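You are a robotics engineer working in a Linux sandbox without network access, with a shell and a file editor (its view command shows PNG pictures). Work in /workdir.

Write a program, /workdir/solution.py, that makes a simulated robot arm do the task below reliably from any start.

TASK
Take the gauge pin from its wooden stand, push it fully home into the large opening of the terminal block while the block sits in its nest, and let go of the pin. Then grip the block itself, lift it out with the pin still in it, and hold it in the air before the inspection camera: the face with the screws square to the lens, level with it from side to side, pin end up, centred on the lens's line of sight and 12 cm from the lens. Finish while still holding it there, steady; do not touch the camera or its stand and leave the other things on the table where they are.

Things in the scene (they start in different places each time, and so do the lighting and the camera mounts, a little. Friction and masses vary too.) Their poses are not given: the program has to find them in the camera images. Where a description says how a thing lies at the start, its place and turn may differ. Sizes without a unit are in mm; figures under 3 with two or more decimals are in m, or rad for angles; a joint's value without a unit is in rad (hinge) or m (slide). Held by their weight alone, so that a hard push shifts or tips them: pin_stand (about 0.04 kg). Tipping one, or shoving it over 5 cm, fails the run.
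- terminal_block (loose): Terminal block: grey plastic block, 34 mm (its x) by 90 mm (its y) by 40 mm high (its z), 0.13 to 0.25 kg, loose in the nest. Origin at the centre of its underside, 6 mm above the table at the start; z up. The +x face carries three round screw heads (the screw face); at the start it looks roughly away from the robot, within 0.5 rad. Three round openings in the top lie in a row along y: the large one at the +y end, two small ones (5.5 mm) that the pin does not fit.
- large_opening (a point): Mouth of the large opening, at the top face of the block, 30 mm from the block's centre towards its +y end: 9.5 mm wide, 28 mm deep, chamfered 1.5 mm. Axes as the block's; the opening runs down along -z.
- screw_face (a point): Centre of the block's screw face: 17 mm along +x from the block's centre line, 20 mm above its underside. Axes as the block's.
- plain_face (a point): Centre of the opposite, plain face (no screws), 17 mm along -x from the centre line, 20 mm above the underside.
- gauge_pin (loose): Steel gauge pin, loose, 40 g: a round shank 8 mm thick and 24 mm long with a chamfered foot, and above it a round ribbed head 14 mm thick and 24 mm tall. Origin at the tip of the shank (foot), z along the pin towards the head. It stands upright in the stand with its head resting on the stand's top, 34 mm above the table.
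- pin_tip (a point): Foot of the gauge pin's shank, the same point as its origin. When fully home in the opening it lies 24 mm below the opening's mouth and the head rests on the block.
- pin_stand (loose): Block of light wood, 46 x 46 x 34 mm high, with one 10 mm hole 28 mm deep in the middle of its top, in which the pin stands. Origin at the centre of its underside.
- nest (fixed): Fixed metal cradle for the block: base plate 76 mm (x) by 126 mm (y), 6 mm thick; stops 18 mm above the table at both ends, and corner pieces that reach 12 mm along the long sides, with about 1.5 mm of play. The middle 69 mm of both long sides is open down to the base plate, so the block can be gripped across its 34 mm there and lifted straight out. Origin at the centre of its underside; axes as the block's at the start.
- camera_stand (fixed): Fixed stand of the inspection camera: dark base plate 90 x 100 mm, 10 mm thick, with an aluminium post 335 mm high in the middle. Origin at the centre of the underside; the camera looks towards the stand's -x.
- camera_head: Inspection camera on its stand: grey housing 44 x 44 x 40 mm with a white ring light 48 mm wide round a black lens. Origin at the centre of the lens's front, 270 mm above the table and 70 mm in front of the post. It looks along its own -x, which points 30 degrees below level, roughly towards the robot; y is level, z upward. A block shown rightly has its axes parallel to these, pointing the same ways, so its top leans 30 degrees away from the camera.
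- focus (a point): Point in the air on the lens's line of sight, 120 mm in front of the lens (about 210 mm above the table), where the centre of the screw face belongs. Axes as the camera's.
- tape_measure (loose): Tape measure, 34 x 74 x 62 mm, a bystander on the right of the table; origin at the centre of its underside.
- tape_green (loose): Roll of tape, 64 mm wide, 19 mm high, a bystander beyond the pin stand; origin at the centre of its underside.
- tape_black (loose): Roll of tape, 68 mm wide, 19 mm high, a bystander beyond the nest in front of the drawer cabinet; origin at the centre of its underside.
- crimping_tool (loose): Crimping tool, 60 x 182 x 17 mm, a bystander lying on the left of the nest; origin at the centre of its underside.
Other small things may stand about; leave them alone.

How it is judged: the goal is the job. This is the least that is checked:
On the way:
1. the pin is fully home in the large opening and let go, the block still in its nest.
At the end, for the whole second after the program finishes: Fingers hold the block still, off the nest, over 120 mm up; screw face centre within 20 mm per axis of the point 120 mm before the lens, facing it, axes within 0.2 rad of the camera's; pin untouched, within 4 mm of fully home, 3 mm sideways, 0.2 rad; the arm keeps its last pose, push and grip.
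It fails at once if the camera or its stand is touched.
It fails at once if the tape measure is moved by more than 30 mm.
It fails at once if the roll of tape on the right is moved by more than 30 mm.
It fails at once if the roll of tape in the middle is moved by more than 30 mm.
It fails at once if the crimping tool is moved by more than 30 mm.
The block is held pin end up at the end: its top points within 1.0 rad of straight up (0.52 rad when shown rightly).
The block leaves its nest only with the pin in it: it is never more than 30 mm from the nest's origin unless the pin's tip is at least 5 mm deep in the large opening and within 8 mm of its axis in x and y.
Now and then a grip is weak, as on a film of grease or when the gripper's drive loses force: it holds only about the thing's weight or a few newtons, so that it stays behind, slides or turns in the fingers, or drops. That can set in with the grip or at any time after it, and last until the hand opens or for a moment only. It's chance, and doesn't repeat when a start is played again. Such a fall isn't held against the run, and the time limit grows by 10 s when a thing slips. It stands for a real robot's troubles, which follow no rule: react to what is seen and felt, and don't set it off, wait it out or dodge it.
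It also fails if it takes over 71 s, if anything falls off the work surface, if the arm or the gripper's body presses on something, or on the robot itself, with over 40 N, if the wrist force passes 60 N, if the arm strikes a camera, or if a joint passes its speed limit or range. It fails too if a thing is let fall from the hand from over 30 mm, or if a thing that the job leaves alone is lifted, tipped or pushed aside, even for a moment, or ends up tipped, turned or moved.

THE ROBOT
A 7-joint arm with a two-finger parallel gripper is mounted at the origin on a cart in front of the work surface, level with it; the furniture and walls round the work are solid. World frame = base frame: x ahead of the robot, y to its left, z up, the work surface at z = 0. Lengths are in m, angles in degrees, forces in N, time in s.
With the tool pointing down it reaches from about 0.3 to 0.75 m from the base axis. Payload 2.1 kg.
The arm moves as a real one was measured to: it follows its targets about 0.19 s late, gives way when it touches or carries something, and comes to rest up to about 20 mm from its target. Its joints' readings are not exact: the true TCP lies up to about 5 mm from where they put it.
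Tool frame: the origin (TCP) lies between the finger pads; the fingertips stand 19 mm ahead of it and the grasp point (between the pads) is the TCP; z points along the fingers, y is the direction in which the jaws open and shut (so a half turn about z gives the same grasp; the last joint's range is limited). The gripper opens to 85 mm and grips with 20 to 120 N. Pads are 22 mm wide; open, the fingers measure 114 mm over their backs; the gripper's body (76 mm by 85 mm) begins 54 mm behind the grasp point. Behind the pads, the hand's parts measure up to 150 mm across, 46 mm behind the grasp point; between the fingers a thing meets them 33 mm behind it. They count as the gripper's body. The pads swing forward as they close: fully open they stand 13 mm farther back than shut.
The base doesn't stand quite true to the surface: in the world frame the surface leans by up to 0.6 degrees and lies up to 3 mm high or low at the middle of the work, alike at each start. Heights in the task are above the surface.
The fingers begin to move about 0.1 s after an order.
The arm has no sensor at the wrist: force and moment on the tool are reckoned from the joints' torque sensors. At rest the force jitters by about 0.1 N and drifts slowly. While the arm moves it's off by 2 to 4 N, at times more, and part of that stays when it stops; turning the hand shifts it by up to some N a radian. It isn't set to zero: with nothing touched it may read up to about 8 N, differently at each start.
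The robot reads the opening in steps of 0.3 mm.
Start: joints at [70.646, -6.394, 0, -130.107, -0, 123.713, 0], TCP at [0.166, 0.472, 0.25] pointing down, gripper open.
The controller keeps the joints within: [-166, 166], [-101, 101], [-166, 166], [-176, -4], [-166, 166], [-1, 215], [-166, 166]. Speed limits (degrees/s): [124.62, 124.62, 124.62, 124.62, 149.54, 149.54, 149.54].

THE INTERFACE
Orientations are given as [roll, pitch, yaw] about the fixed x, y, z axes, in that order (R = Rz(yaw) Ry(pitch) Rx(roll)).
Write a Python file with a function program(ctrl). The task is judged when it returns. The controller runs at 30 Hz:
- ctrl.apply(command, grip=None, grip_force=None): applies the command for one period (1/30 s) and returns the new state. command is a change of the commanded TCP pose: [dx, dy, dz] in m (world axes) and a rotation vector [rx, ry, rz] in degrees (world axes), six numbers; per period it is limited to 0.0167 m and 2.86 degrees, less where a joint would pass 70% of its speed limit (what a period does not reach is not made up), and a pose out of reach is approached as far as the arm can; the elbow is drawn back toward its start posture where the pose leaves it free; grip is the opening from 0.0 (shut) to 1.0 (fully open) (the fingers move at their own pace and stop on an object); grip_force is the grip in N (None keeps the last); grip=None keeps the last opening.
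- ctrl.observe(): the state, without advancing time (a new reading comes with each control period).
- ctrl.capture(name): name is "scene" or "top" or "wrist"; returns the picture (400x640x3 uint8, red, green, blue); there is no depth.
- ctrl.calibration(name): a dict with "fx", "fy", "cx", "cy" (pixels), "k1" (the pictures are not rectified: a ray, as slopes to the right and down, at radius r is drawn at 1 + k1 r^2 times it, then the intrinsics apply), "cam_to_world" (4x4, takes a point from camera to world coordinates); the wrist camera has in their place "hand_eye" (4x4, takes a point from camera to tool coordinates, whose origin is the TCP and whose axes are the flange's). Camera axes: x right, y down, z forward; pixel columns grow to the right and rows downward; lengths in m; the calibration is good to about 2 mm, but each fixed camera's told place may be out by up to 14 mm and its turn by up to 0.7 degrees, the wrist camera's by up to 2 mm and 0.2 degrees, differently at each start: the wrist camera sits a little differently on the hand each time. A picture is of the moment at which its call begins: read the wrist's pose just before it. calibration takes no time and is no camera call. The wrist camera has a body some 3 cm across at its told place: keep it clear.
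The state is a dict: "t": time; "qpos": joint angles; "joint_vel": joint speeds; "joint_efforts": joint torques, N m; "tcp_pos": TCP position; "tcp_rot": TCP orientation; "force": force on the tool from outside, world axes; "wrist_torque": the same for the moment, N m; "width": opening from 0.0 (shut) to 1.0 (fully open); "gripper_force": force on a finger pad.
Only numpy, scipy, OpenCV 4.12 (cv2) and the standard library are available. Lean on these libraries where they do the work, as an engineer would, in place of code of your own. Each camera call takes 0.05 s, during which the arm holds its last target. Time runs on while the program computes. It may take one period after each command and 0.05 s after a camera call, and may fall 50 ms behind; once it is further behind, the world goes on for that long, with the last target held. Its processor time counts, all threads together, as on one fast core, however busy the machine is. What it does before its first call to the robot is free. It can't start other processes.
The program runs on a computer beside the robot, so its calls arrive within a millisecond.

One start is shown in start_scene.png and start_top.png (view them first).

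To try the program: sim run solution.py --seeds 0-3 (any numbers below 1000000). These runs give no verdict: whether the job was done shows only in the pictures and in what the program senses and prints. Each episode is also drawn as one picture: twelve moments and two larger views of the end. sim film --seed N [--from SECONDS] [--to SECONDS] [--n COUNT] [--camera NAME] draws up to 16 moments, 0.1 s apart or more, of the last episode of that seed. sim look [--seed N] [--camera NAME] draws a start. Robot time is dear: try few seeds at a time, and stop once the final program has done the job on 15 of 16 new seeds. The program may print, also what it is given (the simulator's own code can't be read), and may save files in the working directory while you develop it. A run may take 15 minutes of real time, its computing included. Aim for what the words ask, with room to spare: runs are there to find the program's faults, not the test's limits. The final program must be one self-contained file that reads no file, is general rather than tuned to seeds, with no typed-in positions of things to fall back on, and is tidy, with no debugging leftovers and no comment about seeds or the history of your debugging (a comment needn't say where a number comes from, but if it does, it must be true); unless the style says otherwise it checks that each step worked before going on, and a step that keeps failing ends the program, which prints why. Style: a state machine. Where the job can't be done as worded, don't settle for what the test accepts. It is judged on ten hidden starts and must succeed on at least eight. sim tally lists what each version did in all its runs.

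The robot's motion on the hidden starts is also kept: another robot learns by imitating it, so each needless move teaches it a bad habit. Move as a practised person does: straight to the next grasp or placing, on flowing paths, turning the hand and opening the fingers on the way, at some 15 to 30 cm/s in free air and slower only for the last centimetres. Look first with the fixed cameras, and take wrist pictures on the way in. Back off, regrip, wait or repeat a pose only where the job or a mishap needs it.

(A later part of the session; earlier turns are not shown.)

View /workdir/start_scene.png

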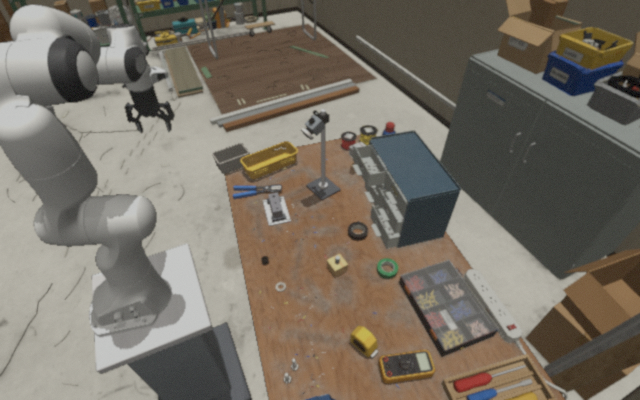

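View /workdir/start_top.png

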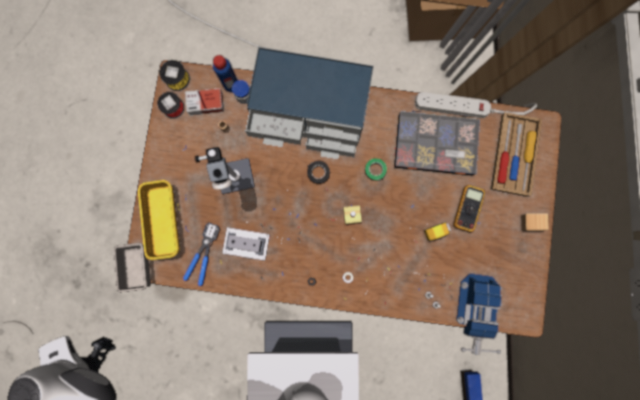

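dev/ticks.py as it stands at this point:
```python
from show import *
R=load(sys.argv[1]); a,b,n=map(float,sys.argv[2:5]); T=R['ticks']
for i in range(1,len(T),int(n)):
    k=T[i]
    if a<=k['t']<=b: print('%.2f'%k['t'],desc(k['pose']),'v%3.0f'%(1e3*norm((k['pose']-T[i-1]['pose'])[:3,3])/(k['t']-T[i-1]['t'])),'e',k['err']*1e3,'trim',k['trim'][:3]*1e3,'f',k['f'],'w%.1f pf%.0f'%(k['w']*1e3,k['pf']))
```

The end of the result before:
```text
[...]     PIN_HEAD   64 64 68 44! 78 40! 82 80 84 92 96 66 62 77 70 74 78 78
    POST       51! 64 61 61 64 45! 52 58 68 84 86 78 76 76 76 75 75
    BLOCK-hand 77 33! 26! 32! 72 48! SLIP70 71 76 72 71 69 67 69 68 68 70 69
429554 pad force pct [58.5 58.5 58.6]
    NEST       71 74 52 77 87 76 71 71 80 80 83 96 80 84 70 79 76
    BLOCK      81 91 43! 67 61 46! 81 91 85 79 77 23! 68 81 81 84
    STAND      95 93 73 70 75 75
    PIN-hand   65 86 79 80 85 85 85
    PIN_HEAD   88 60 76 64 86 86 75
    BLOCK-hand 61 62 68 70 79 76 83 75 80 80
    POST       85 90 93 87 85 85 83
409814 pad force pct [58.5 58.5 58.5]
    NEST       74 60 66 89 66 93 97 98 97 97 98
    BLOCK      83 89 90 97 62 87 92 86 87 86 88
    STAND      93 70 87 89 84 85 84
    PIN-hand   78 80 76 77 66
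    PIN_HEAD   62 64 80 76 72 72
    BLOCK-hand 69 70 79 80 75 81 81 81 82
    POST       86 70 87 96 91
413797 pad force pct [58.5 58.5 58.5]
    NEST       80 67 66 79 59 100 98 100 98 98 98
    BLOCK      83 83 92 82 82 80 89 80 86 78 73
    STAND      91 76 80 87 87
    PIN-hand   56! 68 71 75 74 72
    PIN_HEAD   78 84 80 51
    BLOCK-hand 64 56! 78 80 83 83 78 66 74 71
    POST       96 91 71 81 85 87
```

```bash
cd /workdir/dev; python3 show.py 430251 | grep -e NEST -e BLOCK | head -16;  python3 show.py 425390 | grep -e NEST -e BLOCK | head -20; python3 ticks.py 425390 7.6 9.2 3; echo; python3 ticks.py 415391 8.6 9.1 2; python3 ticks.py 415391 10.8 12.1 2;  python3 ticks.py 415391 17.0 17.9 2; python3 show.py 415391 | grep BLOCK | awk '$2>17 && $2<18.5'
python3 show.py 430251 1.5 21 22 24; mv a.png 1.png; python3 show.py 425390 1.5 21 22 25; mv a.png 2.png; python3 show.py 413797 1 -4 -2 -1; mv a.png 3.png;python3 show.py 415391 1.5 28 29 30; python3 -c "
import cv2,numpy as np;cv2.imwrite('a.png',np.vstack([cv2.imread(f'{k}.png') for k in '123a']))"
```

View /workdir/dev/a.png

```text
0 0.00 NEST   1.00 ok   [586.   86.7   0.    0.   -0.   26. ] [0.4 0.5 0. ]
7 2.28 NEST   0.57 -- T [586.   86.7   0.    0.   -0.   26. ] [20. 20.  4.]
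8 2.60 NEST   0.64 ok T [607.6  74.4   2.1  -0.1  -0.   26.8] [1.4 0.2 1.9]
8 2.60 BLOCK  0.83 ok   [-3.1  0.3  6.  -0.  -0.  -0.2] [0.1 0.2 0. ]
9 2.92 NEST   0.72 ok T [605.   73.2   0.9  -0.2  -0.   26.8] [0.5 0.3 0.8]
9 2.92 BLOCK  0.82 ok   [-3.1  0.3  6.  -0.  -0.  -0. ] [0.1 0.2 0. ]
10 3.23 NEST   0.99 ok T [598.3  70.7  -0.4  -0.1  -0.1  26.9] [0.9 0.9 1.9]
10 3.23 BLOCK  0.18 --   [-3.1  0.3  6.  -0.  -0.  -0. ] [0.2 0.3 0. ]
20 7.07 NEST   0.66 ok T [597.4  71.8  -1.9  -0.1  -0.2  26.8] [0.4 0.8 1.5]
21 7.38 NEST   0.99 ok T [599.6  69.8  -1.2   0.   -0.2  27. ] [0.2 0.2 0.8]
21 7.38 BLOCK  0.32 --   [-3.1  0.3  6.  -0.  -0.  -0. ] [0.4 0.4 0. ]
22 7.70 NEST   1.00 ok T [601.   69.5  -1.    0.   -0.2  27. ] [0.1 0.1 0.6]
22 7.70 BLOCK  0.47 --   [-3.1  0.3  6.  -0.  -0.  -0. ] [0.4 0.4 0. ]
23 8.02 NEST   1.00 ok T [601.   69.8  -0.8   0.1  -0.2  26.9] [0.1 0.1 0.4]
23 8.02 BLOCK  0.22 --   [-3.1  0.3  6.  -0.  -0.  -0. ] [0.5 0.5 0. ]
24 8.33 NEST   1.00 ok T [600.9  69.9  -0.8   0.1  -0.2  26.9] [0.1 0.1 0.4]
0 0.00 NEST   1.00 ok   [589.1 147.3   0.    0.   -0.   25.4] [0.3 0.4 0. ]
5 1.63 NEST   0.62 ok T [610.1 156.2  -1.9   0.    0.2  25.2] [3.7 0.6 3.2]
6 1.95 NEST   0.66 ok T [609.5 155.7  -2.3  -0.1   0.1  25.6] [3.6 1.2 3.1]
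7 2.27 NEST   0.84 ok T [604.9 157.2  -3.8  -0.4   0.2  25.7] [2.5 0.5 2.5]
7 2.27 BLOCK  0.99 ok   [-1.2  0.   6.  -0.  -0.   0.3] [0.4 0.3 0. ]
8 2.58 NEST   0.72 ok T [602.8 158.2  -6.1  -0.5   0.3  25.8] [1.4 0.4 1.4]
8 2.58 BLOCK  0.85 ok   [-1.6 -0.2  6.  -0.  -0.   0.2] [0.2 0.2 0. ]
9 2.90 NEST   0.67 ok T [599.3 159.6  -7.6  -0.6   0.3  25.9] [1.5 0.8 1.7]
9 2.90 BLOCK  0.90 ok   [-1.9 -0.5  6.  -0.  -0.   0.2] [0.2 0.2 0. ]
10 3.22 NEST   0.66 ok T [598.2 158.6  -9.   -0.5   0.3  26. ] [1.3 0.5 1.3]
10 3.22 BLOCK  0.77 ok   [-2.3 -0.3  6.  -0.  -0.   0.1] [0.2 0.2 0. ]
19 6.77 NEST   0.86 ok T [594.  159.5 -12.2  -0.5   0.3  26. ] [2.1 0.8 2.4]
20 7.08 NEST   0.82 ok T [594.  154.9 -11.6  -0.4   0.2  26.1] [0.3 0.2 0.5]
20 7.08 BLOCK  0.13 --   [-2.3 -0.3  6.  -0.  -0.   0.1] [0.3 0.4 0. ]
21 7.40 NEST   0.69 ok T [592.8 157.  -13.5  -0.6   0.2  26. ] [0.3 0.1 0.9]
21 7.40 BLOCK  0.13 --   [-2.3 -0.3  6.  -0.  -0.   0.1] [0.4 0.4 0. ]
22 7.72 NEST   0.75 ok T [592.5 151.3 -12.9  -0.5   0.1  26.2] [0.3 0.4 1.2]
22 7.72 BLOCK  0.16 --   [-2.3 -0.3  6.  -0.  -0.   0.1] [0.4 0.5 0. ]
23 8.03 NEST   0.76 ok T [590.8 152.5 -10.   -0.4  -0.2  26.2] [0.2 0.3 0.6]
23 8.03 BLOCK  0.32 --   [-2.3 -0.3  6.  -0.  -0.   0.1] [0.5 0.5 0. ]
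7.62 [ 562.9  143.3  120.3 -179.8  -18.   -41.7] v210 e [-3.2  2.5  1.5  4.9 -1.3 -6.2] trim [ 1.9 -2.9  2.5] f [-0.9 -3.8 -4.7] w11.1 pf59
7.72 [ 567.1  162.2  115.7 -179.9  -18.   -41.8] v191 e [-0.4  0.7  2.7  6.3 -5.4 -4.9] trim [ 1.7 -2.8  2.7] f [-0.3 -3.2 -3.6] w11.1 pf59
7.87 [ 573.7  180.8  109.1 -179.6  -17.9  -41.9] v 97 e [ 0.3 -2.9  2.4  1.2 -4.5 -4.7] trim [ 1.8 -3.3  3.2] f [-0.6 -2.8 -3.2] w11.1 pf59
7.97 [ 576.   182.5  103.3 -179.5  -18.1  -42.1] v 67 e [-0.1 -1.3  1.4  0.9 -2.3 -3.3] trim [ 1.8 -3.8  3.7] f [-0.9 -3.5 -2.6] w11.1 pf59
8.12 [ 578.2  180.6   97.8 -179.2  -18.4  -42.2] v 25 e [-0.8  1.6 -0.6  3.5  2.5 -1.2] trim [ 1.8 -3.4  3.9] f [-1.8 -4.5  3.2] w11.1 pf59
8.22 [ 578.6  180.6   97.5 -179.   -18.5  -42.3] v  9 e [-2.1  0.5 -6.2  2.4  6.8 -1.5] trim [ 0.8 -3.   2.6] f [-2.9 -4.6  8.4] w11.1 pf60
8.32 [ 578.8  180.4   97.2 -178.9  -18.7  -42.3] v  1 e [-2.9  0.4 -8.8  4.4  9.5 -2. ] trim [-0.4 -2.8  0.8] f [-4.1 -4.1 11.9] w11.4 pf60
8.47 [ 578.5  180.7   97.3 -178.6  -18.7  -42.5] v  4 e [ -3.5   0.3 -11.    3.4  11.3  -1.3] trim [-1.7 -2.6 -1.3] f [-2.8 -4.3 11.1] w11.4 pf60
8.57 [ 578.1  180.4   97.3 -178.4  -18.6  -42.7] v  5 e [ -3.4   0.4 -11.1  -0.7  11.5   1.6] trim [-3.  -2.4 -3.5] f [-1.4 -3.6  9.4] w11.1 pf60
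8.67 [ 577.9  180.2   97.2 -178.2  -18.5  -42.9] v  2 e [ -3.1   0.1 -10.8  -4.4  11.7   3.6] trim [-4.4 -2.3 -5.7] f [-0.8 -3.2 10. ] w11.1 pf60
8.82 [ 577.7  180.3   97.2 -178.2  -18.4  -42.7] v  1 e [ -2.9  -0.5 -10.5  -4.5   9.9   2.1] trim [-5.7 -2.5 -7.8] f [ 0.1 -3.2 10.7] w11.1 pf60
8.92 [ 577.8  180.1   97.1 -178.3  -18.4  -42.6] v  2 e [ -2.9  -0.7 -10.4  -3.7   8.4  -0.7] trim [-6.9 -2.9 -9.9] f [ 0.  -2.9 11.9] w11.1 pf60
9.07 [ 577.7  180.    97.  -178.3  -18.4  -42.6] v  1 e [ -3.   -0.8 -10.2  -3.7   6.9  -2.1] trim [ -8.2  -3.4 -12. ] f [ 0.3 -2.8 13.1] w11.1 pf60
9.17 [ 577.6  180.2   97.  -178.3  -18.4  -42.5] v  2 e [ -2.9  -0.9 -10.2  -2.6   6.9  -2.6] trim [ -9.5  -3.8 -14.1] f [ 0.3 -3.  13.6] w11.1 pf60

8.66 [454.4 123.4  82.1 179.7 -25.8  59.9] v 31 e [ 0.  -0.3 -0.7  6.5  0.7 -3.2] trim [ 7.7 -4.9 -4.6] f [-1.5  6.3  3.1] w11.1 pf59
8.72 [454.7 123.1  80.  179.7 -25.8  59.9] v 34 e [-0.2 -0.1 -1.   7.   1.2 -3.6] trim [ 7.6 -4.9 -4.9] f [-1.3  6.2  3.4] w11.1 pf59
8.79 [454.9 122.8  77.5 179.7 -25.9  59.7] v 39 e [-0.5  0.3 -1.   6.2  1.4 -2.8] trim [ 7.5 -4.8 -5.2] f [-1.7  6.1  3.3] w11.1 pf59
8.86 [454.7 122.7  74.7 179.9 -26.   59.5] v 41 e [-0.4  0.5 -0.7  3.7  0.1 -0.3] trim [ 7.4 -4.7 -5.4] f [-1.6  5.2  3.2] w11.1 pf59
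8.93 [456.4 123.9  74.1 179.8 -26.2  59.5] v 42 e [0. 0. 0. 0. 0. 0.] trim [ 7.4 -4.7 -5.4] f [-13.7   0.3  27.4] w11.1 pf62
8.99 [457.2 124.7  74.3 179.6 -26.3  59.7] v 12 e [-1.6 -1.5 -0.1 -1.1  4.5 -2. ] trim [ 7.4 -4.7 -5.4] f [-15.9   0.1  28.7] w11.1 pf62
9.06 [457.3 124.5  74.3 179.5 -26.2  59.7] v  5 e [-1.8 -1.7 -0.3  0.3  5.9 -3.7] trim [ 7.4 -4.7 -5.4] f [-1.6  5.3  2.7] w19.5 pf0
10.84 [452.3 100.5  43.4 178.7 -25.6  84.6] v  5 e [-0.2 -2.1  0.4  0.   0.3 -3.7] trim [ 3.7 -4.  -6. ] f [-4.   4.5  3.1] w47.6 pf0
10.91 [452.5 100.2  43.4 178.7 -25.5  84.6] v  5 e [-0.5 -1.9  0.4  0.5  0.7 -3.2] trim [ 3.7 -4.  -6. ] f [-4.3  4.4  3.1] w37.7 pf0
10.97 [453.  100.   43.9 178.7 -25.5  84.6] v 19 e [-0.6 -1.6  0.4  1.   1.1 -3.5] trim [ 3.7 -4.  -6. ] f [-4.7  5.   1.3] w32.1 pf91
11.04 [453.   99.9  43.8 178.7 -25.5  84.6] v  1 e [-1.  -1.5 -0.   1.3  0.8 -2.4] trim [ 3.7 -4.  -6. ] f [-4.5  5.1  2.7] w32.1 pf92
11.16 [453.   99.9  43.8 178.7 -25.4  84.5] v  1 e [-1.  -1.4 -0.   2.1  0.8 -2.6] trim [ 3.4 -4.4 -6. ] f [-6.4  5.   6.5] w32.1 pf92
11.22 [452.7  99.8  43.7 178.8 -25.4  84.5] v  8 e [-1.  -1.4 -0.   2.3  0.2 -1.5] trim [ 3.2 -4.7 -6. ] f [-4.1  5.7  2. ] w33.3 pf29
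11.29 [452.3  99.5  44.3 179.  -25.4  84.4] v 16 e [-0.6 -1.2  0.2  2.4 -1.7 -1.7] trim [ 3.1 -4.9 -6. ] f [-3.9  4.8  1.5] w33.9 pf5
11.36 [452.4  99.2  47.2 179.1 -25.5  84.2] v 52 e [-0.4 -0.9 -0.3  0.9 -4.2  0.5] trim [ 3.1 -5.  -6. ] f [-4.4  4.5  1.6] w33.9 pf4
11.43 [452.5  98.7  51.4 179.1 -25.6  84.1] v 67 e [-0.5 -0.6 -0.1 -0.8 -4.8  2.7] trim [ 2.9 -5.2 -6.1] f [-4.2  4.7  1.8] w33.9 pf4
11.49 [452.5  98.1  55.7 178.9 -25.6  84.3] v 62 e [-0.6 -0.   0.6 -0.9 -3.5  2.6] trim [ 2.7 -5.2 -5.9] f [-3.7  4.9  2. ] w33.9 pf3
11.66 [451.5  97.6  60.5 178.9 -25.3  84.7] v 12 e [ 0.2  0.9  1.2  3.6 -2.1 -4.8] trim [ 2.7 -4.9 -5.5] f [-2.6  4.4 -0.3] w30.9 pf91
11.72 [450.9  97.9  60.4 178.9 -25.3  84.7] v 10 e [ 0.7  0.7  0.8  3.9 -2.6 -6.2] trim [ 2.9 -4.7 -5.3] f [-2.3  4.5  0.1] w30.9 pf91
11.79 [450.6  97.8  59.8 178.9 -25.3  84.7] v 11 e [ 1.3  0.6  1.   3.8 -3.  -6.1] trim [ 3.2 -4.6 -5.1] f [-2.5  4.5  0.4] w30.9 pf91
11.91 [451.   97.6  57.4 178.7 -25.4  84.4] v 24 e [ 0.9  1.  -0.2  2.5  0.7 -0.8] trim [ 3.4 -4.4 -5. ] f [-3.1  4.4  0.7] w30.9 pf91
11.97 [451.9  98.   56.6 178.5 -25.5  84.4] v 30 e [0. 0. 0. 0. 0. 0.] trim [ 2.7 -5.1 -5.7] f [-5.8  3.3 14.2] w30.9 pf92
12.04 [452.9  98.6  56.6 178.5 -25.4  84.4] v  7 e [-1.8 -0.7  0.1  0.3  3.7  0.8] trim [ 2.7 -5.1 -5.7] f [-14.1  -0.2  24.6] w30.9 pf94
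17.06 [449.7  95.9  44.1 179.2 -25.5  84. ] v  6 e [ 0.8  0.5 -0.9  0.9 -1.4  1.8] trim [ 15.   -1.8 -10.5] f [-1.3  4.   1.5] w47.6 pf0
17.12 [449.5  96.8  44.  179.3 -25.6  84.1] v 14 e [ 0.8 -0.1 -0.7 -1.  -1.8  1.8] trim [ 15.   -1.8 -10.5] f [-1.2  4.1  1.4] w37.7 pf0
17.19 [450.7  97.3  44.9 179.1 -25.7  84.1] v 39 e [ 0.7 -0.8 -0.7 -1.8 -1.3  1.2] trim [ 15.   -1.8 -10.5] f [-1.3  3.5  0.1] w32.1 pf93
17.26 [451.1  97.1  44.9 179.  -25.7  84.1] v  5 e [-0.6 -0.9 -1.7 -2.5  2.4  2.4] trim [ 15.   -1.8 -10.5] f [-1.9  4.3 -1.2] w32.1 pf93
17.38 [450.9  97.3  44.5 179.1 -25.8  84. ] v  1 e [-0.5 -1.  -1.1 -4.1  1.7  3.9] trim [ 14.8  -2.2 -10.9] f [-2.7  3.8  3.3] w32.1 pf94
17.44 [451.   97.2  44.4 179.1 -25.8  83.9] v  1 e [-0.5 -1.  -1.1 -5.6  1.5  5.1] trim [ 14.7  -2.3 -11.1] f [-1.7  4.6  0.4] w33.3 pf39
17.51 [450.9  97.2  44.5 179.1 -25.8  84.1] v  3 e [-0.5 -1.  -0.8 -5.8  1.5  4.4] trim [ 14.6  -2.5 -11.2] f [-1.7  4.9 -0.7] w33.6 pf16
17.57 [451.   97.1  45.4 179.  -25.7  84.6] v 19 e [-0.4 -0.9 -0.1 -4.7  2.2 -1.6] trim [ 14.6  -2.6 -11.3] f [-2.2  5.  -1.4] w33.6 pf14
17.64 [451.3  96.8  47.6 179.  -25.7  84.7] v 36 e [-0.8 -0.6  2.3 -3.   3.4 -7.1] trim [ 14.4  -2.8 -10.9] f [-2.8  5.5 -3. ] w31.8 pf94
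17.71 [451.5  96.5  50.6 179.2 -25.6  84.5] v 50 e [-0.9 -0.4  4.8 -2.9  1.1 -6.8] trim [14.1 -3.  -9.9] f [-2.8  5.2 -3.3] w31.8 pf94
17.88 [451.8  96.5  58.9 179.3 -25.5  84.3] v 44 e [-1.3 -0.   3.5  0.1 -2.9 -2.6] trim [13.6 -3.  -9.1] f [-2.2  5.  -2.5] w31.8 pf94
42 17.26 BLOCK  0.73 ok T [-16.5  -0.8  33.9 154.   -0.2  90. ] [0.3 0.1 0.3]
42 17.26 BLOCK  0.71 -- T [-16.5  -0.8  33.9 154.   -0.2  90. ] [ 3.9  2.  10.3]
43 17.71 BLOCK  0.49 --   [-16.5  -0.8  33.9 154.   -0.2  90. ] [0.3 0.2 0.4]
43 17.71 BLOCK  0.70 ok T [-17.7  -0.8  35.5 154.1  -0.2  90.1] [0.3 0.1 0.4]
44 17.76 BLOCK  0.71 ok   [-17.8  -0.9  35.4 154.1  -0.2  90.1] [0.2 0.1 0.3]
44 17.76 BLOCK  0.72 -- T [-17.8  -0.9  35.4 154.1  -0.2  90.1] [ 4.1  2.  10.4]
45 18.04 BLOCK  0.76 ok   [-17.9  -0.8  35.3 154.1  -0.2  90. ] [0.1 0.1 0.2]
45 18.04 BLOCK  0.77 -- T [-17.9  -0.8  35.3 154.1  -0.2  90. ] [ 4.1  2.  10.4]
46 18.36 BLOCK  0.73 ok   [-17.9  -0.8  35.2 154.1  -0.2  90.1] [0.1 0.1 0.2]
46 18.36 BLOCK  0.73 -- T [-17.9  -0.8  35.2 154.1  -0.2  90.1] [ 4.1  2.  10.4]
```

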